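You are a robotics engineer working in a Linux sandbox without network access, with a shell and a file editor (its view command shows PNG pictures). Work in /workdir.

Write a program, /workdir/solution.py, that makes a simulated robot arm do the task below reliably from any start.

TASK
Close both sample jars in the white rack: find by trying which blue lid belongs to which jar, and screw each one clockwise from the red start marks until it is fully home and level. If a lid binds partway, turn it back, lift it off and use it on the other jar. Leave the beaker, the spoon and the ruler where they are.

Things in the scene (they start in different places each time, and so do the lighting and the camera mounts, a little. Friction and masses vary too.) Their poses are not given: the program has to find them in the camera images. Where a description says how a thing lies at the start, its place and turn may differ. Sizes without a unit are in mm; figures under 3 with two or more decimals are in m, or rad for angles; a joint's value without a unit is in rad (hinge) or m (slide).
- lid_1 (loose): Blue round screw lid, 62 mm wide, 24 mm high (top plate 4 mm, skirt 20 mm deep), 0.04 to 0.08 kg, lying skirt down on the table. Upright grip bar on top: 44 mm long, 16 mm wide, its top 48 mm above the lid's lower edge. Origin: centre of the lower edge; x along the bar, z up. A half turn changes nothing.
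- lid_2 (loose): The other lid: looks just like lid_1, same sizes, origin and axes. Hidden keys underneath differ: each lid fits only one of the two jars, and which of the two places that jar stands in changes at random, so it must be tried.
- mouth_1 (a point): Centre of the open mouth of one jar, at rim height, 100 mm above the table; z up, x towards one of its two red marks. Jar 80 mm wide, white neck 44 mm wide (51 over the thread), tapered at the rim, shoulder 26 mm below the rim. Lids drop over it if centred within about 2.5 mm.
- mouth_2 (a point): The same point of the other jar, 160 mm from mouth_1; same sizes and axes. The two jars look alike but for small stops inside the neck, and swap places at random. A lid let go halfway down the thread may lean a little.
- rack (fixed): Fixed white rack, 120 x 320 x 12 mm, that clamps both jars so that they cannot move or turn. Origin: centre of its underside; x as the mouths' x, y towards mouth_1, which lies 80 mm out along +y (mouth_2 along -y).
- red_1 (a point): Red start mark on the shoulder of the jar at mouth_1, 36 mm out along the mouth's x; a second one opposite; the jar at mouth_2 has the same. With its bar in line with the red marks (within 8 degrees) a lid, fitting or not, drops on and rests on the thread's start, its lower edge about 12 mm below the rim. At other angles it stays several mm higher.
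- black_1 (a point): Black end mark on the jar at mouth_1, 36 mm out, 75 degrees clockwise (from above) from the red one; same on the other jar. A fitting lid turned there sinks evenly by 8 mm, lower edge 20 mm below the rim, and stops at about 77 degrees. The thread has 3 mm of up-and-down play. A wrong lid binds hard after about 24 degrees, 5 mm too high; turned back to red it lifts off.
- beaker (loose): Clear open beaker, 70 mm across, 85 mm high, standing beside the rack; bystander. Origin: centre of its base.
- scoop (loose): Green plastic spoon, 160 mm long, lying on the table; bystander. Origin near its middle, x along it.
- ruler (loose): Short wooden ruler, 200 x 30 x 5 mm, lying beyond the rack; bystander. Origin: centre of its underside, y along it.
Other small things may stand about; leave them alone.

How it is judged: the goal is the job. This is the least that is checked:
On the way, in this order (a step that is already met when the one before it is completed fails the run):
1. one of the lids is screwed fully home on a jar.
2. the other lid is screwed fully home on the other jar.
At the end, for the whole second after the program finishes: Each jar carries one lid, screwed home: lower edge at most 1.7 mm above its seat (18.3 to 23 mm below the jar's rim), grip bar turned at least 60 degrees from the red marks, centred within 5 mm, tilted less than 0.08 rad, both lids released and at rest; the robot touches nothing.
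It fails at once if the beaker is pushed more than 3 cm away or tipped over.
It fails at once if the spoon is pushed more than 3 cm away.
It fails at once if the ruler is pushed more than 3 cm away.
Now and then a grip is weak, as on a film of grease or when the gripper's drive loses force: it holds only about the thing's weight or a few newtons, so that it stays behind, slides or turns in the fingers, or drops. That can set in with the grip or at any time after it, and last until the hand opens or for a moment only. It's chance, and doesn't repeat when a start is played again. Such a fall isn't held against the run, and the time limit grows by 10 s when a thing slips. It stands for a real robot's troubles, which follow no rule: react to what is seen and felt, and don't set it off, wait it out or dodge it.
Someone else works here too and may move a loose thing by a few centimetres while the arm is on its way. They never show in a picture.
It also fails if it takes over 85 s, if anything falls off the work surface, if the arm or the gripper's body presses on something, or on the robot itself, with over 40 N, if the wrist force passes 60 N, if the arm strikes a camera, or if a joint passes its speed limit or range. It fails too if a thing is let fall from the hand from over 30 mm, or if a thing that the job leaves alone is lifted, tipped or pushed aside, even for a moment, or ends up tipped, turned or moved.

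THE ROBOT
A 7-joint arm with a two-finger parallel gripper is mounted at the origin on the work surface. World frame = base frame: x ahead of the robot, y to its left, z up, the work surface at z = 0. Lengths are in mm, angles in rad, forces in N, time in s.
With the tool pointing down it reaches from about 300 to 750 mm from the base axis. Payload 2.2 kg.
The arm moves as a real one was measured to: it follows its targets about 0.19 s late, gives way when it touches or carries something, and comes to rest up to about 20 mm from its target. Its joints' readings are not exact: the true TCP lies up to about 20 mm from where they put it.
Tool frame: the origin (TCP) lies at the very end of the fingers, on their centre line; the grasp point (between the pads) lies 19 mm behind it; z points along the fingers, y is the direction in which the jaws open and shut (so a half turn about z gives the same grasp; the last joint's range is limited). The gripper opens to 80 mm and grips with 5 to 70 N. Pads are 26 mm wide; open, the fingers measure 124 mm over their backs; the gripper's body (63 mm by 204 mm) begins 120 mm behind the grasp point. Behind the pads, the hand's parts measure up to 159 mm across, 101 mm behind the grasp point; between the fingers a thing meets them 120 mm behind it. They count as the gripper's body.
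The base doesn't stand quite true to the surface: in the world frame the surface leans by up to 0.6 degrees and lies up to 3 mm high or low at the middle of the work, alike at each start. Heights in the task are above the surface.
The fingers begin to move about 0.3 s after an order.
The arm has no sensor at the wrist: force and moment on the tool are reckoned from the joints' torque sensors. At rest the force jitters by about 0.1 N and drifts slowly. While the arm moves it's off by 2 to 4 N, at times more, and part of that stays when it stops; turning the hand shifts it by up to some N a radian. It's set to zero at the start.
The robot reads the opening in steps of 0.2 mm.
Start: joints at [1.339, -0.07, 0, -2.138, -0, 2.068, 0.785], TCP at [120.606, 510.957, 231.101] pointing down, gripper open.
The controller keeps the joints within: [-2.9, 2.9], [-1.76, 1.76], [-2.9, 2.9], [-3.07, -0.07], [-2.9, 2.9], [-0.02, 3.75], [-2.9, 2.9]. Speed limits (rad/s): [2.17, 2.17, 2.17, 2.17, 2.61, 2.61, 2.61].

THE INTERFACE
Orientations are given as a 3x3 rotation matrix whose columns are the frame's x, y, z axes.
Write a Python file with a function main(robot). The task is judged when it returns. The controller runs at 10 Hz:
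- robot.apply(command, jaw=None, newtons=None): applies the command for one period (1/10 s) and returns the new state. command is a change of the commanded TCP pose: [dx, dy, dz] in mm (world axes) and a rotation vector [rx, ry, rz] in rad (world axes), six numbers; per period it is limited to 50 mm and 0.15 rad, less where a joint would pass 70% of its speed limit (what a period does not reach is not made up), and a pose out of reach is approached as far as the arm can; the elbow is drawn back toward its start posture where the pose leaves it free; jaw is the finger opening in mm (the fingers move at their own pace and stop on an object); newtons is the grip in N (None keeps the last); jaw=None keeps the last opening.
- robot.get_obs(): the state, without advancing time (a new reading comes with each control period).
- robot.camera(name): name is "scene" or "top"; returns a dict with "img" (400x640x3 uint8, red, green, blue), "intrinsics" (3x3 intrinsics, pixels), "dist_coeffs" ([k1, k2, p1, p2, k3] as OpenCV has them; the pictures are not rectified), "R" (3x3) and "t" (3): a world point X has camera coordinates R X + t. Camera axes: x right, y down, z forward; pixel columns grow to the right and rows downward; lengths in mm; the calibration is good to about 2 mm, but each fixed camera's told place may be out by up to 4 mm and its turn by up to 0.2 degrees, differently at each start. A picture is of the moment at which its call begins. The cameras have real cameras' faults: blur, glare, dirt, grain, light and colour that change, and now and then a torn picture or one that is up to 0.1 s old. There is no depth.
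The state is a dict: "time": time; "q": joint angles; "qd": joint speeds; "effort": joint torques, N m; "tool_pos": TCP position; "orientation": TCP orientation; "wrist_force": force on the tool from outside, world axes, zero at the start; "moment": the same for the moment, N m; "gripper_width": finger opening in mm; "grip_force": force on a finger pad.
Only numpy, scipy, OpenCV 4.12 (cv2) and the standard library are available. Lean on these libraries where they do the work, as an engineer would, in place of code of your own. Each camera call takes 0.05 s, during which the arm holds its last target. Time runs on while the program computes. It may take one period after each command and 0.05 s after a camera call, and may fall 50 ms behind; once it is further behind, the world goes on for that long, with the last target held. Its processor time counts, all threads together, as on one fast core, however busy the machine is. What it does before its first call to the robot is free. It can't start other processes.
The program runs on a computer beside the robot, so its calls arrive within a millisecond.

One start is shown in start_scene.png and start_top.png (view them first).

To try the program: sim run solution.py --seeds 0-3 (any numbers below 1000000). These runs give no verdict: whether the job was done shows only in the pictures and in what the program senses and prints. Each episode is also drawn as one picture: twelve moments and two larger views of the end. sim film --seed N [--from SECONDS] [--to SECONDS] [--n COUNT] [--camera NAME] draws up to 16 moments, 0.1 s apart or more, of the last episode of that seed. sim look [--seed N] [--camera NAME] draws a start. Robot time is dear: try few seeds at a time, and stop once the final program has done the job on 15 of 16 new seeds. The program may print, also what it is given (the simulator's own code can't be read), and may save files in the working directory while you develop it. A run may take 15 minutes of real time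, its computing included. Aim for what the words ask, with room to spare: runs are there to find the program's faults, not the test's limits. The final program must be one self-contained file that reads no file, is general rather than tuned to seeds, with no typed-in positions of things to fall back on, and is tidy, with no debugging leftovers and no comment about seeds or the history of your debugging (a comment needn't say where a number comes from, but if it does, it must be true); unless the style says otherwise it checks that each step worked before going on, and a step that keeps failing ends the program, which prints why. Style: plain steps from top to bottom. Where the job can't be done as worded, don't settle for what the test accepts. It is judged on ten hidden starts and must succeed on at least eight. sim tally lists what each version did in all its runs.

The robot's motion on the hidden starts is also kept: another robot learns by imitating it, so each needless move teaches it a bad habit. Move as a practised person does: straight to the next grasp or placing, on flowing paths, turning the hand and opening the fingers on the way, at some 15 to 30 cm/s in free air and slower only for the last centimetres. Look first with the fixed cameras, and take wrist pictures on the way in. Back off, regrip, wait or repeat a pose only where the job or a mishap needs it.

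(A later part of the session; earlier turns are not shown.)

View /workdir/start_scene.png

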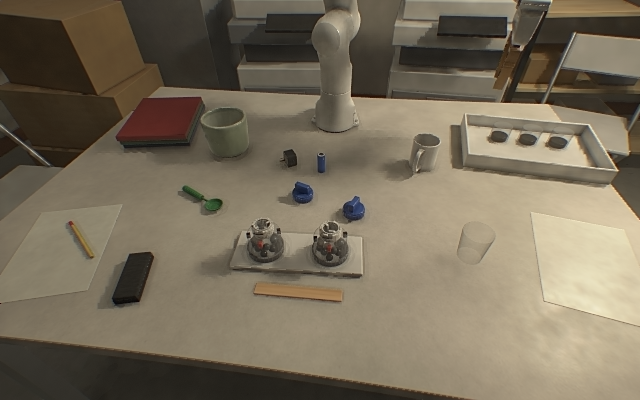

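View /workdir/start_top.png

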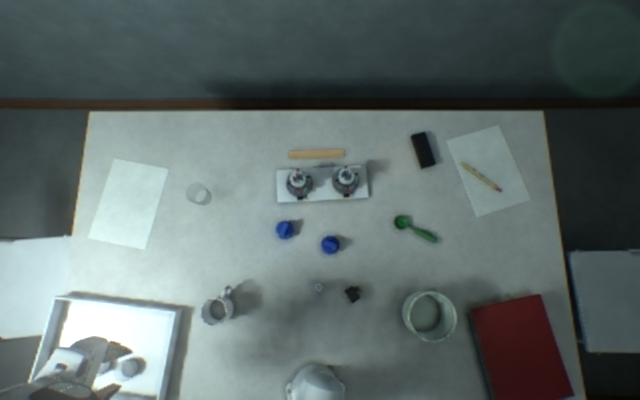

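```bash
cd /workdir; cat > d1.py <<'E'
import pickle,glob,cv2,numpy as np
from scipy.spatial.transform import Rotation as Ro
np.set_printoptions(suppress=True,linewidth=200)
log,pics=pickle.load(open(sorted(glob.glob('data/e1_*'))[0],'rb'))
for o in log[:190]:
    print('%.1f'%o['time'],o['cmd'].round(1),(o['tool_pos']-o['cmd']).round(1),Ro.from_matrix(o['orientation']@o['Rc'].T).as_rotvec().round(3),o['wrist_force'].round(1),o['moment'].round(2),round(o['gripper_width'],1),o['q'][[0,2,4]].round(3))
E
python3 d1.py
```

View /workdir/pics/film_18_0.png

```text
0.2 [122.6 509.1 230.6] [-2.1  1.4 -2.3] [-0.005  0.001  0.008] [-0.2 -0.1 -0.3] [-0.01 -0.    0.  ] 80.5 [1.339 0.    0.   ]
0.3 [128.3 503.7 229.2] [-7.6  6.7 -0.9] [-0.005  0.001  0.031] [-0.7 -0.5  0.2] [-0.09  0.1   0.04] 80.5 [ 1.339 -0.     0.   ]
0.4 [137.3 495.2 227. ] [-14.6  14.    0.5] [-0.007  0.002  0.063] [-0.8 -0.1  0.7] [-0.03  0.12  0.04] 80.5 [ 1.339 -0.005 -0.   ]
0.5 [149.3 483.9 224. ] [-21.2  21.4   0.8] [-0.012  0.005  0.095] [-0.9  0.3 -0.5] [0.02 0.08 0.02] 80.5 [ 1.337 -0.015 -0.   ]
0.6 [163.9 470.1 220.4] [-26.1  28.3   0.2] [-0.017  0.008  0.12 ] [-0.7  0.2 -0.6] [0.03 0.03 0.02] 80.5 [ 1.329 -0.028  0.   ]
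0.7 [180.7 454.2 216.3] [-29.6  34.2  -0.1] [-0.02   0.011  0.14 ] [-0.8  0.8 -1. ] [0.11 0.01 0.  ] 80.5 [ 1.312 -0.043  0.   ]
0.8 [199.4 436.5 211.7] [-32.3  38.6   0.5] [-0.021  0.015  0.156] [ 0.2  0.8 -0.8] [ 0.11 -0.15 -0.03] 80.5 [ 1.291 -0.06   0.   ]
0.9 [219.6 417.5 206.7] [-34.6  41.8   1.5] [-0.019  0.02   0.168] [ 1.1  0.7 -0.9] [ 0.13 -0.27 -0.04] 80.5 [ 1.264 -0.079 -0.   ]
1.0 [240.9 397.4 201.5] [-36.2  43.8   2.7] [-0.018  0.022  0.178] [ 0.8  0.1 -1. ] [ 0.01 -0.19 -0.01] 80.5 [ 1.233 -0.1   -0.004]
1.1 [262.9 376.6 196.1] [-37.2  44.7   3.6] [-0.016  0.023  0.186] [ 2.  -0.2 -0.9] [-0.03 -0.42 -0.05] 80.5 [ 1.199 -0.122 -0.01 ]
1.2 [285.3 355.5 190.6] [-37.7  44.7   4.1] [-0.015  0.023  0.19 ] [ 3.3 -0.4 -1.1] [-0.14 -0.59 -0.08] 80.5 [ 1.16  -0.145 -0.018]
1.3 [307.7 334.3 185. ] [-37.9  44.    4.4] [-0.013  0.024  0.192] [ 2.3 -1.1 -0.4] [-0.16 -0.48 -0.05] 80.5 [ 1.119 -0.168 -0.026]
1.4 [329.7 313.5 179.6] [-37.7  42.8   4.3] [-0.011  0.024  0.191] [ 3.5 -0.5 -0.8] [-0.14 -0.63 -0.11] 80.5 [ 1.076 -0.192 -0.033]
1.5 [351.  293.5 174.4] [-37.2  40.9   4.2] [-0.008  0.024  0.188] [ 4.  -1.  -0.9] [-0.18 -0.71 -0.13] 80.5 [ 1.032 -0.215 -0.039]
1.6 [371.2 274.4 169.4] [-36.9  38.2   5. ] [-0.004  0.023  0.181] [ 4.9 -1.9 -1.8] [-0.42 -0.9  -0.16] 80.5 [ 0.988 -0.238 -0.043]
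1.7 [389.9 256.8 164.8] [-36.4  34.9   6.6] [0.002 0.021 0.172] [ 4.1 -4.3 -0.6] [-0.73 -0.7  -0.11] 80.5 [ 0.946 -0.259 -0.044]
1.8 [406.7 240.9 160.7] [-35.   31.2   7.6] [0.007 0.018 0.16 ] [ 5.4 -5.1 -0.5] [-0.91 -0.95 -0.19] 80.5 [ 0.905 -0.278 -0.044]
1.9 [421.3 227.1 157.1] [-33.3  26.4   6.5] [0.009 0.015 0.145] [ 5.9 -5.7 -0.4] [-0.99 -0.97 -0.21] 80.5 [ 0.868 -0.293 -0.044]
2.0 [433.3 215.8 154.1] [-31.3  20.6   4.1] [0.008 0.013 0.129] [ 4.6 -5.2 -1.8] [-0.91 -0.79 -0.21] 80.5 [ 0.834 -0.306 -0.044]
2.1 [442.3 207.2 151.9] [-27.6  14.5   1.9] [0.004 0.011 0.11 ] [ 5.  -6.1 -1.3] [-1.05 -0.84 -0.24] 80.5 [ 0.804 -0.314 -0.044]
2.2 [448.  201.9 150.5] [-22.    8.2   0.1] [-0.     0.008  0.088] [ 4.8 -5.3 -0.8] [-0.87 -0.84 -0.23] 80.5 [ 0.777 -0.319 -0.044]
2.3 [450. 200. 150.] [-15.1   1.6  -1.6] [-0.005  0.007  0.062] [ 5.3 -5.4 -0.7] [-0.93 -0.89 -0.26] 80.5 [ 0.756 -0.319 -0.044]
2.4 [450. 200. 150.] [-9.4 -3.7 -3.2] [-0.008  0.007  0.041] [ 5.5 -6.2 -1.5] [-1.08 -0.91 -0.27] 80.5 [ 0.742 -0.319 -0.042]
2.5 [450. 200. 150.] [-6.5 -6.1 -4.1] [-0.009  0.007  0.031] [ 6.  -7.  -1.6] [-1.22 -1.03 -0.29] 80.5 [ 0.735 -0.318 -0.041]
2.6 [450. 200. 150.] [-5.6 -6.2 -4.4] [-0.01   0.007  0.027] [ 6.2 -6.7 -0.8] [-1.13 -1.06 -0.32] 80.5 [ 0.728 -0.312 -0.039]
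2.7 [450. 200. 150.] [-5.7 -5.5 -4.3] [-0.01   0.007  0.027] [ 5.9 -6.7 -1.1] [-1.16 -1.01 -0.31] 80.5 [ 0.719 -0.302 -0.038]
2.8 [450. 200. 150.] [-5.9 -4.8 -4.1] [-0.01   0.007  0.026] [ 5.9 -6.8 -1. ] [-1.17 -0.98 -0.31] 80.5 [ 0.711 -0.292 -0.037]
2.9 [450. 200. 150.] [-6.  -4.6 -4. ] [-0.01   0.007  0.026] [ 5.9 -7.  -0.9] [-1.19 -0.99 -0.31] 80.5 [ 0.702 -0.283 -0.036]
3.0 [450. 200. 150.] [-5.9 -4.6 -3.9] [-0.01   0.006  0.026] [ 6.  -7.  -0.9] [-1.14 -1.02 -0.32] 80.5 [ 0.693 -0.274 -0.036]
3.1 [450. 200. 150.] [-5.8 -4.7 -3.8] [-0.01   0.006  0.025] [ 6.5 -6.5 -1.1] [-1.13 -1.11 -0.33] 80.5 [ 0.683 -0.265 -0.035]
3.2 [450. 200. 150.] [-5.8 -4.8 -3.8] [-0.01   0.006  0.024] [ 6.4 -7.  -1.1] [-1.2  -1.1  -0.33] 80.5 [ 0.675 -0.256 -0.034]
3.3 [450. 200. 150.] [-5.8 -4.8 -3.7] [-0.01   0.006  0.024] [ 6.4 -6.9 -1. ] [-1.18 -1.08 -0.34] 80.5 [ 0.667 -0.248 -0.034]
3.5 [450.  200.  149.6] [-5.7 -4.8 -3.3] [-0.01   0.006 -0.   ] [ 6.1 -6.7 -0.7] [-1.15 -1.02 -0.3 ] 80.5 [ 0.654 -0.235 -0.033]
3.6 [450.  200.  148.5] [-5.9 -4.6 -2.2] [-0.011  0.005 -0.065] [ 5.8 -7.  -1.2] [-1.2  -1.   -0.31] 80.5 [ 0.65  -0.231 -0.033]
3.7 [450.  200.  146.9] [-6.4 -3.6 -0.9] [-0.012  0.005 -0.143] [ 5.6 -6.3 -1. ] [-1.07 -0.95 -0.31] 80.5 [ 0.646 -0.224 -0.033]
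3.8 [450.  200.  144.8] [-6.6 -2.8  0.5] [-0.013  0.004 -0.206] [ 5.3 -6.7 -0.2] [-1.09 -0.89 -0.28] 74.4 [ 0.643 -0.219 -0.033]
3.9 [450.  200.  142.5] [-6.2 -2.7  1.5] [-0.013  0.003 -0.251] [ 5.4 -5.4 -0.6] [-0.87 -0.89 -0.25] 64.7 [ 0.639 -0.215 -0.033]
4.0 [450. 200. 140.] [-5.4 -2.9  2.3] [-0.014  0.003 -0.281] [ 4.4 -3.4 -0.1] [-0.57 -0.78 -0.18] 54.8 [ 0.636 -0.213 -0.033]
4.1 [450.  200.  137.5] [-4.6 -3.3  2.6] [-0.015  0.002 -0.294] [ 4.6 -4.1 -0.5] [-0.67 -0.78 -0.16] 50.6 [ 0.632 -0.21  -0.032]
4.2 [450.  200.  135.2] [-3.9 -3.3  2.7] [-0.016  0.002 -0.291] [ 4.1 -2.3  0.1] [-0.35 -0.68 -0.14] 50.0 [ 0.629 -0.208 -0.031]
4.3 [450.  200.  133.1] [-3.3 -3.2  2.5] [-0.016  0.002 -0.272] [ 4.  -1.8 -1.8] [-0.37 -0.74 -0.12] 50.0 [ 0.626 -0.205 -0.03 ]
4.4 [450.  200.  131.5] [-2.9 -2.9  2. ] [-0.016  0.003 -0.237] [ 2.2 -1.3 -0.9] [-0.27 -0.45 -0.03] 50.0 [ 0.623 -0.202 -0.028]
4.5 [450.  200.  130.4] [-2.5 -2.7  1.1] [-0.016  0.004 -0.186] [ 2.  -1.3 -0. ] [-0.25 -0.32  0.  ] 50.0 [ 0.619 -0.198 -0.027]
4.6 [450. 200. 130.] [-2.3 -2.5 -0. ] [-0.016  0.004 -0.118] [ 1.1 -0.2 -0.2] [-0.07 -0.18  0.01] 50.0 [ 0.615 -0.194 -0.026]
4.7 [450. 200. 130.] [-2.1 -2.4 -1.1] [-0.016  0.005 -0.06 ] [0.7 0.4 0.3] [ 0.05 -0.15 -0.02] 50.0 [ 0.61  -0.189 -0.025]
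4.8 [450. 200. 130.] [-2.1 -2.4 -1.6] [-0.016  0.006 -0.032] [ 0.4  0.  -0.8] [-0.05 -0.09 -0.01] 50.0 [ 0.605 -0.184 -0.025]
4.9 [450. 200. 130.] [-2.2 -2.2 -1.6] [-0.017  0.006 -0.021] [ 0.4 -0.  -0.8] [-0.07 -0.12 -0.  ] 50.0 [ 0.6   -0.178 -0.025]
5.0 [450. 200. 130.] [-2.2 -2.1 -1.6] [-0.017  0.005 -0.016] [-0.  0. -1.] [-0.06 -0.06  0.  ] 50.0 [ 0.595 -0.172 -0.025]
5.1 [450. 200. 130.] [-2.2 -2.1 -1.6] [-0.017  0.005 -0.014] [ 0.2 -0.2 -0.8] [-0.06 -0.08 -0.01] 50.0 [ 0.59  -0.167 -0.025]
5.2 [450. 200. 130.] [-2.2 -2.1 -1.6] [-0.017  0.005 -0.014] [-0.2 -0.3 -0.7] [-0.1  -0.03  0.02] 50.0 [ 0.584 -0.162 -0.025]
5.3 [450. 200. 130.] [-2.2 -2.1 -1.6] [-0.017  0.005 -0.013] [ 0.2 -0.2 -0.7] [-0.1  -0.06 -0.  ] 50.0 [ 0.58  -0.157 -0.025]
5.4 [450. 200. 130.] [-2.1 -2.2 -1.6] [-0.017  0.005 -0.013] [ 0.  -0.1 -0.7] [-0.08 -0.05 -0.  ] 50.0 [ 0.575 -0.152 -0.025]
5.5 [450. 200. 130.] [-2.1 -2.2 -1.6] [-0.017  0.005 -0.013] [-0.  -0.4 -0.8] [-0.1  -0.06  0.01] 50.0 [ 0.57  -0.148 -0.025]
5.6 [450. 200. 130.] [-2.1 -2.2 -1.5] [-0.017  0.005 -0.013] [-0.  -0.5 -0.7] [-0.09 -0.05  0.01] 50.0 [ 0.566 -0.143 -0.025]
5.8 [450.  197.9 130. ] [-2.1 -0.1 -1.5] [-0.017  0.005 -0.001] [-0.  -0.2 -0.8] [-0.08 -0.04  0.02] 50.0 [ 0.559 -0.137 -0.024]
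5.9 [450.  191.8 130. ] [-1.9  5.5 -1.5] [-0.017  0.006  0.032] [ 0.1 -0.3 -0.5] [-0.12 -0.07  0.02] 50.0 [ 0.556 -0.135 -0.024]
6.0 [450.  182.3 130. ] [-1.1 12.7 -1.7] [-0.015  0.007  0.079] [ 0.9  1.4 -0.7] [ 0.16 -0.19 -0.06] 50.0 [ 0.549 -0.134 -0.021]
6.1 [450.  169.5 130. ] [ 0.2 19.5 -2.7] [-0.013  0.01   0.129] [ 0.5  1.9 -0.9] [ 0.22 -0.16 -0.05] 50.0 [ 0.536 -0.134 -0.018]
6.2 [450. 154. 130.] [ 1.9 25.5 -4.6] [-0.014  0.014  0.169] [ 2.1  0.2 -0.4] [-0.03 -0.42 -0.04] 50.0 [ 0.517 -0.134 -0.018]
6.3 [450.  136.1 130. ] [ 3.3 31.2 -6.9] [-0.014  0.018  0.2  ] [ 1.   1.  -0.5] [ 0.14 -0.25 -0.05] 50.0 [ 0.493 -0.135 -0.018]
6.4 [450.  116.2 130. ] [ 4.2 35.9 -8.5] [-0.012  0.021  0.226] [ 2.  -0.1 -0.6] [-0.06 -0.38 -0.05] 50.0 [ 0.468 -0.141 -0.018]
6.5 [450.   94.8 130. ] [ 4.8 39.5 -8.9] [-0.01   0.023  0.246] [ 2.  -1.1 -0.8] [-0.25 -0.4  -0.02] 50.0 [ 0.441 -0.151 -0.018]
6.6 [450.   72.2 130. ] [ 5.1 42.  -8.6] [-0.005  0.024  0.261] [ 3.6 -2.2 -0.4] [-0.41 -0.65 -0.09] 50.0 [ 0.41  -0.162 -0.018]
6.7 [450.   48.8 130. ] [ 5.  43.9 -8. ] [-0.001  0.024  0.271] [ 5.1 -1.4 -0.7] [-0.3  -0.87 -0.17] 50.0 [ 0.375 -0.175 -0.018]
6.8 [450.  25. 130.] [ 4.7 45.1 -7.5] [0.004 0.024 0.277] [ 3.8 -2.2 -1.3] [-0.45 -0.69 -0.12] 50.0 [ 0.338 -0.187 -0.018]
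6.9 [450.    1.2 130. ] [ 4.3 45.7 -7.1] [0.008 0.023 0.28 ] [ 4.9 -4.5  1.9] [-0.68 -0.88 -0.2 ] 50.0 [ 0.299 -0.2   -0.019]
7.0 [450.  -22.2 130. ] [ 3.9 45.3 -6.8] [0.011 0.022 0.278] [ 5.  -4.8 -1.3] [-0.94 -0.87 -0.23] 50.0 [ 0.258 -0.212 -0.021]
7.1 [450.  -44.8 130. ] [ 3.5 44.1 -6.7] [0.012 0.021 0.273] [ 5.1 -5.2 -0.3] [-0.95 -0.87 -0.27] 50.0 [ 0.217 -0.224 -0.024]
7.2 [450.  -66.2 130. ] [ 3.  42.2 -6.6] [0.013 0.019 0.263] [ 6.2 -5.7 -0.8] [-1.02 -1.08 -0.34] 50.0 [ 0.176 -0.234 -0.025]
7.3 [450.  -86.1 130. ] [ 1.7 39.9 -6.6] [0.014 0.017 0.249] [ 6.  -9.4 -1.2] [-1.67 -1.03 -0.41] 50.0 [ 0.137 -0.244 -0.026]
7.4 [ 450. -104.  130.] [-0.3 37.2 -6.5] [0.015 0.015 0.231] [ 5.5 -9.5 -0.3] [-1.67 -0.94 -0.44] 50.0 [ 0.099 -0.253 -0.026]
7.5 [ 450.  -119.5  130. ] [-2.8 33.9 -6.4] [0.016 0.012 0.209] [ 5.7 -8.9 -0.1] [-1.5  -1.01 -0.46] 50.0 [ 0.064 -0.26  -0.026]
7.6 [ 450.  -132.3  130. ] [-5.  30.  -5.5] [0.016 0.009 0.182] [  5.7 -10.5  -1.2] [-1.82 -0.97 -0.53] 50.0 [ 0.032 -0.265 -0.026]
7.7 [ 450.  -141.8  130. ] [-6.2 25.1 -4. ] [0.015 0.005 0.152] [  4.6 -10.7  -1.3] [-1.85 -0.78 -0.52] 50.0 [ 0.004 -0.268 -0.026]
7.8 [ 450.  -147.9  130. ] [-6.6 19.2 -2.9] [0.013 0.002 0.117] [  4.  -11.8  -0.5] [-2.02 -0.65 -0.54] 50.0 [-0.02  -0.269 -0.026]
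7.9 [ 450. -150.  130.] [-6.7 12.  -2.6] [0.011 0.002 0.077] [  4.2 -11.4  -0.5] [-1.96 -0.74 -0.55] 50.0 [-0.038 -0.269 -0.026]
8.0 [ 450. -150.  130.] [-6.7  5.8 -3. ] [0.01  0.002 0.045] [  3.3 -12.    0. ] [-2.02 -0.6  -0.54] 50.0 [-0.05  -0.269 -0.026]
8.1 [ 450. -150.  130.] [-6.7  2.7 -3.5] [0.009 0.003 0.03 ] [  4.5 -11.1  -0.5] [-1.92 -0.74 -0.54] 50.0 [-0.056 -0.268 -0.026]
8.2 [ 450. -150.  130.] [-6.6  1.9 -3.9] [0.008 0.004 0.025] [  3.9 -11.8  -0.4] [-1.99 -0.68 -0.55] 50.0 [-0.062 -0.263 -0.026]
8.3 [ 450. -150.  130.] [-6.4  2.2 -4. ] [0.007 0.005 0.023] [  3.5 -11.9  -0. ] [-2.01 -0.59 -0.54] 50.0 [-0.069 -0.255 -0.026]
8.4 [ 450. -150.  130.] [-6.3  2.6 -4. ] [0.007 0.005 0.023] [  3.  -12.1   0.2] [-2.03 -0.55 -0.54] 50.0 [-0.076 -0.247 -0.026]
8.5 [ 450. -150.  130.] [-6.2  2.6 -3.9] [0.006 0.005 0.023] [  3.5 -11.9   0.2] [-2.03 -0.61 -0.55] 50.0 [-0.083 -0.239 -0.026]
8.6 [ 450. -150.  130.] [-6.2  2.4 -3.8] [0.005 0.005 0.023] [  3.4 -12.2   0. ] [-2.05 -0.6  -0.56] 50.0 [-0.091 -0.232 -0.026]
8.7 [ 450. -150.  130.] [-6.3  2.2 -3.8] [0.004 0.005 0.022] [  3.2 -12.    0. ] [-2.03 -0.57 -0.54] 50.0 [-0.099 -0.224 -0.026]
8.8 [ 450. -150.  130.] [-6.3  2.  -3.7] [0.004 0.006 0.022] [  3.5 -12.   -0.1] [-2.03 -0.61 -0.55] 50.0 [-0.106 -0.217 -0.026]
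8.9 [ 450. -150.  130.] [-6.4  1.8 -3.7] [0.003 0.006 0.022] [  3.3 -11.9  -0.3] [-2.01 -0.6  -0.54] 50.0 [-0.113 -0.211 -0.026]
9.1 [ 451.9 -149.1  130.3] [-8.3  0.8 -3.9] [0.002 0.006 0.012] [  2.9 -12.3  -0.2] [-2.11 -0.52 -0.54] 50.0 [-0.123 -0.2   -0.026]
9.2 [ 457.3 -146.6  131. ] [-13.3  -1.5  -4.5] [ 0.002  0.006 -0.016] [  2.9 -12.7   0.1] [-2.12 -0.55 -0.56] 50.0 [-0.126 -0.196 -0.026]
9.3 [ 465.6 -142.7  132.1] [-19.2  -4.   -5. ] [-0.     0.004 -0.055] [  3.2 -12.6  -0.2] [-2.1  -0.6  -0.55] 50.0 [-0.128 -0.189 -0.026]
9.4 [ 476.3 -137.7  133.5] [-24.3  -6.1  -5.2] [-0.004  0.001 -0.095] [  2.3 -12.7  -1.2] [-2.12 -0.41 -0.56] 43.8 [-0.128 -0.178 -0.026]
9.5 [ 488.9 -131.9  135.2] [-28.3  -8.5  -5.2] [-0.008 -0.004 -0.124] [  3.8 -11.3  -1.5] [-1.91 -0.65 -0.54] 34.3 [-0.128 -0.164 -0.026]
9.6 [ 502.8 -125.4  137. ] [-30.9 -11.3  -5.3] [-0.013 -0.01  -0.143] [  3.7 -12.6  -0.2] [-2.1  -0.57 -0.6 ] 24.3 [-0.128 -0.148 -0.025]
9.7 [ 517.5 -118.5  139. ] [-32.3 -13.6  -5.6] [-0.015 -0.017 -0.157] [  4.4 -11.5  -1.1] [-1.93 -0.72 -0.56] 17.3 [-0.128 -0.132 -0.021]
9.8 [ 532.5 -111.5  141. ] [-33.4 -15.3  -5.9] [-0.016 -0.02  -0.166] [  5.2 -10.6   0.2] [-1.75 -0.87 -0.54] 16.2 [-0.128 -0.115 -0.017]
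9.9 [ 547.2 -104.6  143. ] [-33.7 -16.1  -6.1] [-0.017 -0.021 -0.168] [  4.5 -10.1   0.4] [-1.69 -0.79 -0.5 ] 16.1 [-0.127 -0.098 -0.014]
10.0 [561.1 -98.1 144.8] [-32.7 -16.   -6. ] [-0.017 -0.022 -0.164] [ 4.4 -9.7 -1.3] [-1.67 -0.66 -0.46] 16.1 [-0.125 -0.083 -0.012]
10.1 [573.7 -92.3 146.5] [-30.7 -15.   -5.9] [-0.017 -0.022 -0.155] [ 5.9 -8.7  1.4] [-1.36 -0.98 -0.45] 16.1 [-0.122 -0.068 -0.011]
10.2 [584.4 -87.3 147.9] [-27.5 -13.4  -5.8] [-0.018 -0.021 -0.14 ] [ 4.4 -8.8 -1.6] [-1.55 -0.67 -0.37] 16.1 [-0.119 -0.054 -0.011]
10.3 [592.7 -83.4 149. ] [-23.1 -11.4  -5.7] [-0.017 -0.021 -0.12 ] [ 6.1 -7.7  0.4] [-1.25 -0.98 -0.42] 16.1 [-0.117 -0.042 -0.011]
10.4 [598.1 -80.9 149.7] [-17.7  -9.   -5.6] [-0.016 -0.02  -0.094] [ 6.2 -6.5 -0.2] [-1.11 -1.01 -0.37] 16.1 [-0.116 -0.033 -0.011]
10.5 [600. -80. 150.] [-11.   -6.2  -5.4] [-0.016 -0.019 -0.063] [ 5.3 -6.9 -0. ] [-1.17 -0.8  -0.33] 16.1 [-0.116 -0.025 -0.011]
10.6 [600. -80. 150.] [-5.2 -4.1 -5.4] [-0.015 -0.018 -0.037] [ 6.2 -7.   0.2] [-1.19 -0.94 -0.35] 16.1 [-0.116 -0.02  -0.011]
10.7 [600. -80. 150.] [-2.2 -3.5 -5.8] [-0.015 -0.017 -0.025] [ 6.3 -6.7  0.2] [-1.11 -0.98 -0.35] 16.1 [-0.116 -0.019 -0.011]
10.8 [600. -80. 150.] [-1.2 -3.6 -6. ] [-0.015 -0.016 -0.02 ] [ 5.2 -6.7  0.2] [-1.1  -0.85 -0.33] 16.1 [-0.116 -0.019 -0.011]
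10.9 [600. -80. 150.] [-1.  -3.6 -6. ] [-0.015 -0.016 -0.019] [ 5.2 -6.4  0.6] [-1.05 -0.82 -0.32] 16.1 [-0.116 -0.019 -0.011]
11.0 [600. -80. 150.] [-0.9 -3.6 -5.8] [-0.015 -0.016 -0.018] [ 5.4 -6.4 -0.2] [-1.08 -0.84 -0.32] 16.1 [-0.116 -0.019 -0.011]
11.1 [600. -80. 150.] [-0.9 -3.6 -5.8] [-0.015 -0.016 -0.018] [ 5.1 -6.8 -0.1] [-1.12 -0.82 -0.32] 16.1 [-0.116 -0.019 -0.011]
11.2 [600. -80. 150.] [-0.9 -3.6 -5.7] [-0.015 -0.016 -0.017] [ 5.1 -6.7 -0.2] [-1.14 -0.8  -0.32] 16.1 [-0.116 -0.019 -0.011]
11.3 [600. -80. 150.] [-0.9 -3.6 -5.8] [-0.015 -0.015 -0.017] [ 4.9 -6.7 -0.3] [-1.14 -0.76 -0.32] 16.1 [-0.116 -0.019 -0.011]
11.4 [600. -80. 150.] [-0.9 -3.6 -5.8] [-0.015 -0.015 -0.017] [ 4.8 -6.8 -0.2] [-1.14 -0.77 -0.32] 16.1 [-0.116 -0.019 -0.011]
11.5 [600. -80. 150.] [-0.9 -3.6 -5.8] [-0.015 -0.015 -0.017] [ 4.8 -6.6 -0.5] [-1.15 -0.77 -0.32] 16.1 [-0.116 -0.019 -0.011]
11.7 [600. -80. 150.] [-0.9 -3.6 -5.8] [-0.015 -0.015 -0.   ] [ 4.9 -6.7 -0.6] [-1.14 -0.78 -0.31] 16.1 [-0.116 -0.019 -0.011]
11.8 [600. -80. 150.] [-0.9 -3.6 -5.8] [-0.015 -0.015  0.048] [ 5.2 -6.6 -0.4] [-1.14 -0.79 -0.31] 16.1 [-0.116 -0.019 -0.011]
11.9 [600. -80. 150.] [-0.8 -3.2 -5.8] [-0.014 -0.015  0.115] [ 6.3 -7.  -0.6] [-1.2  -1.   -0.36] 16.1 [-0.116 -0.019 -0.009]
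12.0 [600. -80. 150.] [-0.8 -2.9 -5.8] [-0.013 -0.015  0.17 ] [ 5.6 -7.8 -1.1] [-1.36 -0.89 -0.35] 16.1 [-0.116 -0.019 -0.007]
12.1 [600. -80. 150.] [-0.8 -2.7 -5.8] [-0.013 -0.015  0.213] [ 5.3 -7.8 -0.1] [-1.31 -0.87 -0.37] 16.1 [-0.116 -0.019 -0.005]
12.2 [600. -80. 150.] [-0.9 -3.  -5.8] [-0.012 -0.015  0.244] [ 5.2 -7.9 -0.1] [-1.31 -0.82 -0.4 ] 16.1 [-0.113 -0.023 -0.003]
12.3 [600. -80. 150.] [-1.  -3.5 -5.8] [-0.012 -0.014  0.266] [ 4.8 -8.7 -0.7] [-1.49 -0.79 -0.42] 16.1 [-0.106 -0.031 -0.001]
12.4 [600. -80. 150.] [-1.1 -3.6 -5.7] [-0.012 -0.014  0.279] [  4.1 -10.   -1.5] [-1.75 -0.65 -0.46] 16.1 [-0.097 -0.041  0.002]
12.5 [600. -80. 150.] [-1.2 -3.5 -5.7] [-0.013 -0.014  0.282] [  5.7 -10.5  -0.1] [-1.79 -0.94 -0.57] 16.1 [-0.086 -0.051  0.005]
12.6 [600. -80. 150.] [-1.2 -3.4 -5.7] [-0.013 -0.013  0.276] [  4.4 -11.3  -0.3] [-1.91 -0.69 -0.57] 16.1 [-0.076 -0.062  0.007]
12.7 [600. -80. 150.] [-1.3 -3.3 -5.6] [-0.013 -0.013  0.26 ] [  3.5 -12.2  -0.4] [-2.01 -0.57 -0.58] 16.1 [-0.066 -0.072  0.01 ]
12.8 [600. -80. 150.] [-1.5 -3.2 -5.6] [-0.013 -0.013  0.235] [  3.5 -12.4  -0.9] [-2.09 -0.59 -0.62] 16.1 [-0.057 -0.081  0.013]
12.9 [600. -80. 150.] [-1.6 -3.2 -5.6] [-0.013 -0.012  0.201] [  1.6 -13.9  -0.6] [-2.36 -0.25 -0.67] 16.1 [-0.05  -0.089  0.015]
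13.0 [600. -80. 150.] [-1.7 -3.3 -5.7] [-0.013 -0.012  0.157] [  1.9 -13.4   0.1] [-2.2  -0.36 -0.64] 16.1 [-0.045 -0.094  0.016]
13.1 [600. -80. 150.] [-1.8 -3.3 -5.7] [-0.012 -0.012  0.104] [  0.9 -13.3  -0.7] [-2.21 -0.16 -0.63] 16.1 [-0.042 -0.097  0.017]
13.2 [600. -80. 150.] [-1.9 -3.3 -5.8] [-0.012 -0.012  0.06 ] [  0.3 -14.4  -0. ] [-2.42 -0.08 -0.68] 16.1 [-0.041 -0.098  0.017]
13.3 [600. -80. 150.] [-1.9 -3.3 -5.8] [-0.012 -0.012  0.039] [ -0.2 -15.6  -1. ] [-2.6   0.04 -0.71] 16.1 [-0.041 -0.098  0.017]
13.4 [600. -80. 150.] [-1.9 -3.3 -5.8] [-0.012 -0.012  0.031] [ -1.3 -14.7  -0.4] [-2.47  0.19 -0.67] 16.1 [-0.041 -0.098  0.017]
13.5 [600. -80. 150.] [-1.9 -3.2 -5.8] [-0.012 -0.012  0.027] [ -1.4 -14.2  -0.3] [-2.38  0.21 -0.65] 16.1 [-0.041 -0.098  0.017]
13.6 [600. -80. 150.] [-1.9 -3.3 -5.8] [-0.012 -0.012  0.026] [ -1.3 -14.4  -0.2] [-2.4   0.17 -0.66] 16.1 [-0.041 -0.098  0.017]
13.7 [600. -80. 150.] [-1.9 -3.2 -5.8] [-0.012 -0.012  0.025] [ -1.1 -14.6  -0.4] [-2.45  0.18 -0.66] 16.1 [-0.041 -0.098  0.017]
13.8 [600. -80. 150.] [-1.9 -3.3 -5.8] [-0.012 -0.012  0.024] [ -1.  -14.5  -0.4] [-2.44  0.14 -0.66] 16.1 [-0.041 -0.098  0.017]
13.9 [600. -80. 150.] [-1.9 -3.3 -5.8] [-0.012 -0.012  0.024] [ -1.1 -14.4  -0.2] [-2.4   0.15 -0.65] 16.1 [-0.041 -0.098  0.017]
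14.0 [600. -80. 150.] [-1.9 -3.2 -5.8] [-0.012 -0.012  0.024] [ -1.1 -14.2  -0.3] [-2.39  0.17 -0.65] 16.1 [-0.041 -0.098  0.017]
14.1 [600. -80. 150.] [-1.9 -3.2 -5.8] [-0.012 -0.012  0.024] [ -1.3 -14.2  -0.2] [-2.4   0.17 -0.65] 16.1 [-0.041 -0.098  0.017]
14.3 [600. -78. 150.] [-1.8 -4.9 -5.8] [-0.012 -0.013  0.006] [ -1.3 -14.4  -0.2] [-2.41  0.19 -0.66] 16.1 [-0.041 -0.097  0.017]
14.4 [600.  -72.2 150. ] [-1.7 -9.6 -5.8] [-0.011 -0.013 -0.04 ] [ -0.3 -15.7  -0.1] [-2.6   0.03 -0.68] 16.1 [-0.041 -0.096  0.017]
14.5 [600.  -63.4 150. ] [ -1.2 -14.5  -5.9] [-0.009 -0.013 -0.107] [ -0.2 -14.5   0.5] [-2.43 -0.03 -0.67] 16.1 [-0.041 -0.089  0.017]
14.6 [600.  -51.9 150. ] [ -0.3 -18.4  -6. ] [-0.005 -0.013 -0.164] [  1.  -15.3  -0.7] [-2.59 -0.17 -0.71] 16.1 [-0.041 -0.077  0.017]
14.7 [600.  -38.5 150. ] [  0.8 -21.3  -6.2] [-0.001 -0.013 -0.208] [  0.6 -14.8  -0.7] [-2.47 -0.09 -0.67] 16.1 [-0.041 -0.061  0.017]
14.8 [600.  -23.7 150. ] [  1.8 -23.5  -6.4] [ 0.004 -0.013 -0.241] [  1.7 -14.8  -0.1] [-2.47 -0.32 -0.69] 16.1 [-0.041 -0.04   0.017]
14.9 [600.  -8. 150.] [  2.7 -25.3  -6.4] [ 0.007 -0.012 -0.264] [  2.  -13.7  -0.8] [-2.29 -0.37 -0.63] 16.1 [-0.041 -0.017  0.013]
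15.0 [600.   8. 150.] [  3.4 -26.5  -6.5] [ 0.01  -0.012 -0.277] [  2.8 -13.   -1.3] [-2.18 -0.45 -0.6 ] 16.1 [-0.041  0.008  0.008]
15.1 [600.   23.7 150. ] [  3.6 -26.7  -6.4] [ 0.011 -0.012 -0.28 ] [  3.4 -11.7  -0.4] [-2.02 -0.55 -0.54] 16.1 [-0.04   0.032  0.002]
15.2 [600.   38.5 150. ] [  3.6 -25.7  -6.2] [ 0.012 -0.011 -0.274] [  4.5 -12.3   0.2] [-2.03 -0.78 -0.57] 16.1 [-0.035  0.055 -0.003]
15.3 [600.   51.9 150. ] [  3.1 -23.3  -6.1] [ 0.013 -0.012 -0.258] [  4.9 -11.3  -0.6] [-1.92 -0.82 -0.52] 16.1 [-0.028  0.075 -0.009]
15.4 [600.   63.4 150. ] [  2.3 -19.7  -5.9] [ 0.013 -0.012 -0.233] [ 5.  -9.4 -1. ] [-1.62 -0.81 -0.46] 16.1 [-0.02   0.093 -0.014]
15.5 [600.   72.2 150. ] [  1.2 -15.4  -5.7] [ 0.014 -0.012 -0.198] [ 5.4 -9.  -0.6] [-1.54 -0.86 -0.43] 16.1 [-0.012  0.107 -0.018]
15.6 [600.  78. 150.] [  0.2 -10.2  -5.5] [ 0.013 -0.012 -0.154] [ 5.5 -7.8 -0.2] [-1.31 -0.89 -0.39] 16.1 [-0.004  0.118 -0.022]
15.7 [600.  80. 150.] [-0.8 -4.2 -5.4] [ 0.013 -0.013 -0.101] [ 5.9 -6.2  0.7] [-1.06 -1.01 -0.38] 16.1 [ 0.003  0.125 -0.024]
15.8 [600.  80. 150.] [-1.4  0.6 -5.3] [ 0.013 -0.013 -0.058] [ 5.1 -6.5 -1.3] [-1.21 -0.83 -0.34] 16.1 [ 0.009  0.127 -0.025]
15.9 [600.  80. 150.] [-1.6  2.4 -5.3] [ 0.013 -0.013 -0.037] [ 4.8 -6.2 -0.5] [-1.1  -0.76 -0.32] 16.1 [ 0.012  0.127 -0.025]
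16.0 [600.  80. 150.] [-1.6  2.6 -5.4] [ 0.013 -0.013 -0.028] [ 5.2 -6.1 -0.5] [-1.07 -0.81 -0.32] 16.1 [ 0.012  0.127 -0.025]
16.1 [600.  80. 150.] [-1.7  2.6 -5.4] [ 0.013 -0.013 -0.025] [ 5.5 -6.  -0.4] [-1.07 -0.84 -0.33] 16.1 [ 0.012  0.127 -0.025]
16.2 [600.  80. 150.] [-1.7  2.6 -5.4] [ 0.012 -0.013 -0.023] [ 5.3 -6.3 -0.6] [-1.09 -0.84 -0.34] 16.1 [ 0.013  0.127 -0.025]
16.3 [600.  80. 150.] [-1.7  2.5 -5.4] [ 0.012 -0.013 -0.022] [ 5.2 -6.3 -0.5] [-1.09 -0.82 -0.32] 16.1 [ 0.015  0.124 -0.025]
16.4 [600.  80. 150.] [-1.6  2.3 -5.5] [ 0.011 -0.013 -0.022] [ 4.6 -6.5 -0.4] [-1.11 -0.75 -0.29] 16.1 [ 0.019  0.121 -0.025]
16.5 [600.  80. 150.] [-1.6  2.1 -5.5] [ 0.01  -0.013 -0.021] [ 5.4 -6.1 -0.7] [-1.08 -0.88 -0.34] 16.1 [ 0.022  0.117 -0.025]
16.6 [600.  80. 150.] [-1.6  1.9 -5.5] [ 0.009 -0.013 -0.021] [ 5.5 -6.1 -0.4] [-1.07 -0.88 -0.33] 16.1 [ 0.026  0.113 -0.025]
16.7 [600.  80. 150.] [-1.5  1.7 -5.6] [ 0.008 -0.014 -0.021] [ 5.  -5.9 -0.8] [-1.06 -0.79 -0.33] 16.1 [ 0.03   0.109 -0.025]
16.9 [601.5  80.  150. ] [-3.   1.5 -5.6] [ 0.007 -0.014 -0.02 ] [ 5.6 -6.1 -0.9] [-1.13 -0.88 -0.35] 16.1 [ 0.036  0.103 -0.025]
17.0 [603.  80. 150.] [-4.1  1.4 -5.4] [ 0.006 -0.014 -0.02 ] [ 5.5 -6.9 -0.8] [-1.22 -0.88 -0.35] 16.1 [ 0.038  0.1   -0.025]
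17.1 [603.  80. 150.] [-3.   1.2 -5.2] [ 0.006 -0.016 -0.02 ] [ 5.8 -6.2 -0.1] [-1.1  -0.92 -0.35] 16.1 [ 0.041  0.097 -0.025]
17.2 [603.  80. 150.] [-1.8  1.  -5.1] [ 0.006 -0.017 -0.02 ] [ 5.3 -6.6 -0.6] [-1.13 -0.84 -0.34] 16.1 [ 0.044  0.094 -0.025]
17.3 [603.  80. 150.] [-1.2  0.9 -5.3] [ 0.005 -0.017 -0.02 ] [ 5.4 -7.  -0.7] [-1.21 -0.87 -0.36] 16.1 [ 0.047  0.091 -0.025]
17.4 [603.  80. 150.] [-1.   0.7 -5.5] [ 0.004 -0.017 -0.019] [ 5.2 -7.5 -0.7] [-1.31 -0.86 -0.35] 16.1 [ 0.05   0.088 -0.025]
17.5 [603.  80. 150.] [-0.9  0.6 -5.6] [ 0.003 -0.017 -0.019] [ 5.  -8.2 -1. ] [-1.45 -0.81 -0.34] 16.1 [ 0.052  0.085 -0.025]
17.6 [603.  80. 150.] [-0.9  0.5 -5.6] [ 0.003 -0.017 -0.019] [ 4.8 -8.1 -1.7] [-1.44 -0.76 -0.33] 16.1 [ 0.055  0.082 -0.025]
17.7 [603.  80. 150.] [-0.8  0.4 -5.6] [ 0.002 -0.017 -0.019] [ 4.7 -7.8 -1.6] [-1.39 -0.73 -0.31] 16.1 [ 0.058  0.079 -0.025]
17.8 [603.  80. 150.] [-0.8  0.2 -5.6] [ 0.002 -0.017 -0.019] [ 4.5 -7.2 -1.3] [-1.31 -0.7  -0.31] 16.1 [ 0.06   0.076 -0.025]
17.9 [603.  80. 150.] [-0.8  0.1 -5.6] [ 0.001 -0.017 -0.018] [ 4.7 -7.1 -1.6] [-1.28 -0.72 -0.31] 16.1 [ 0.063  0.074 -0.025]
18.0 [603.  80. 150.] [-0.7 -0.  -5.6] [ 0.    -0.017 -0.018] [ 5.  -7.1 -0.9] [-1.27 -0.78 -0.33] 16.1 [ 0.065  0.072 -0.025]
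18.2 [604.5  80.  150. ] [-2.2 -0.2 -5.6] [-0.001 -0.017 -0.018] [ 5.2 -7.  -1.2] [-1.24 -0.83 -0.33] 16.1 [ 0.069  0.068 -0.025]
18.3 [606.  80. 150.] [-3.4 -0.3 -5.5] [-0.001 -0.017 -0.018] [ 5.9 -7.4 -0.9] [-1.29 -0.93 -0.37] 16.1 [ 0.07   0.066 -0.025]
18.4 [606.  80. 150.] [-2.5 -0.4 -5.3] [-0.001 -0.018 -0.018] [ 5.6 -7.8 -0.8] [-1.37 -0.88 -0.37] 16.1 [ 0.072  0.064 -0.025]
18.5 [606.  80. 150.] [-1.5 -0.6 -5.2] [-0.002 -0.018 -0.018] [ 5.6 -7.7  0.3] [-1.27 -0.92 -0.37] 16.1 [ 0.073  0.062 -0.025]
18.6 [606.  80. 150.] [-1.  -0.7 -5.4] [-0.002 -0.018 -0.017] [ 5.7 -7.5  0.2] [-1.27 -0.96 -0.37] 16.1 [ 0.075  0.06  -0.025]
18.7 [606.  80. 150.] [-0.7 -0.8 -5.6] [-0.003 -0.018 -0.017] [ 5.5 -7.2 -0.3] [-1.2  -0.87 -0.35] 16.1 [ 0.077  0.058 -0.025]
18.8 [606.  80. 150.] [-0.7 -0.8 -5.6] [-0.003 -0.018 -0.017] [ 5.2 -7.  -0.6] [-1.19 -0.83 -0.33] 16.1 [ 0.079  0.057 -0.025]
18.9 [606.  80. 150.] [-0.7 -0.9 -5.6] [-0.003 -0.018 -0.017] [ 5.6 -7.3 -0.6] [-1.25 -0.9  -0.36] 16.1 [ 0.08   0.055 -0.025]
19.0 [606.  80. 150.] [-0.6 -1.  -5.6] [-0.004 -0.018 -0.017] [ 5.5 -7.6 -0.4] [-1.28 -0.91 -0.35] 16.1 [ 0.082  0.053 -0.025]
19.1 [606.  80. 150.] [-0.6 -1.1 -5.6] [-0.004 -0.018 -0.017] [ 6.  -7.4 -0.4] [-1.26 -0.95 -0.37] 16.1 [ 0.084  0.052 -0.025]
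19.2 [606.  80. 150.] [-0.6 -1.2 -5.6] [-0.005 -0.018 -0.017] [ 5.8 -7.2 -0.5] [-1.2  -0.92 -0.35] 16.1 [ 0.085  0.05  -0.025]
19.3 [606.  80. 150.] [-0.6 -1.2 -5.6] [-0.005 -0.018 -0.016] [ 5.6 -7.  -0.7] [-1.21 -0.91 -0.36] 16.1 [ 0.087  0.048 -0.025]
19.5 [606.   81.5 150. ] [-0.5 -2.9 -5.6] [-0.006 -0.018 -0.016] [ 5.5 -7.1 -0.7] [-1.22 -0.91 -0.35] 16.1 [ 0.089  0.046 -0.025]
19.6 [606.  83. 150.] [-0.6 -4.  -5.6] [-0.006 -0.018 -0.016] [ 6.1 -6.6 -0.6] [-1.14 -0.98 -0.36] 16.1 [ 0.09   0.046 -0.025]
19.7 [606.  83. 150.] [-0.6 -3.1 -5.5] [-0.006 -0.018 -0.014] [ 5.7 -7.   0.1] [-1.15 -0.9  -0.35] 16.1 [ 0.092  0.045 -0.025]
19.8 [606.  83. 150.] [-0.6 -2.  -5.5] [-0.006 -0.018 -0.012] [ 5.8 -6.5  0.1] [-1.12 -0.94 -0.36] 16.1 [ 0.094  0.044 -0.025]
19.9 [606.  83. 150.] [-0.6 -1.5 -5.5] [-0.006 -0.018 -0.011] [ 5.5 -6.7 -0.2] [-1.13 -0.9  -0.35] 16.1 [ 0.096  0.043 -0.025]
```

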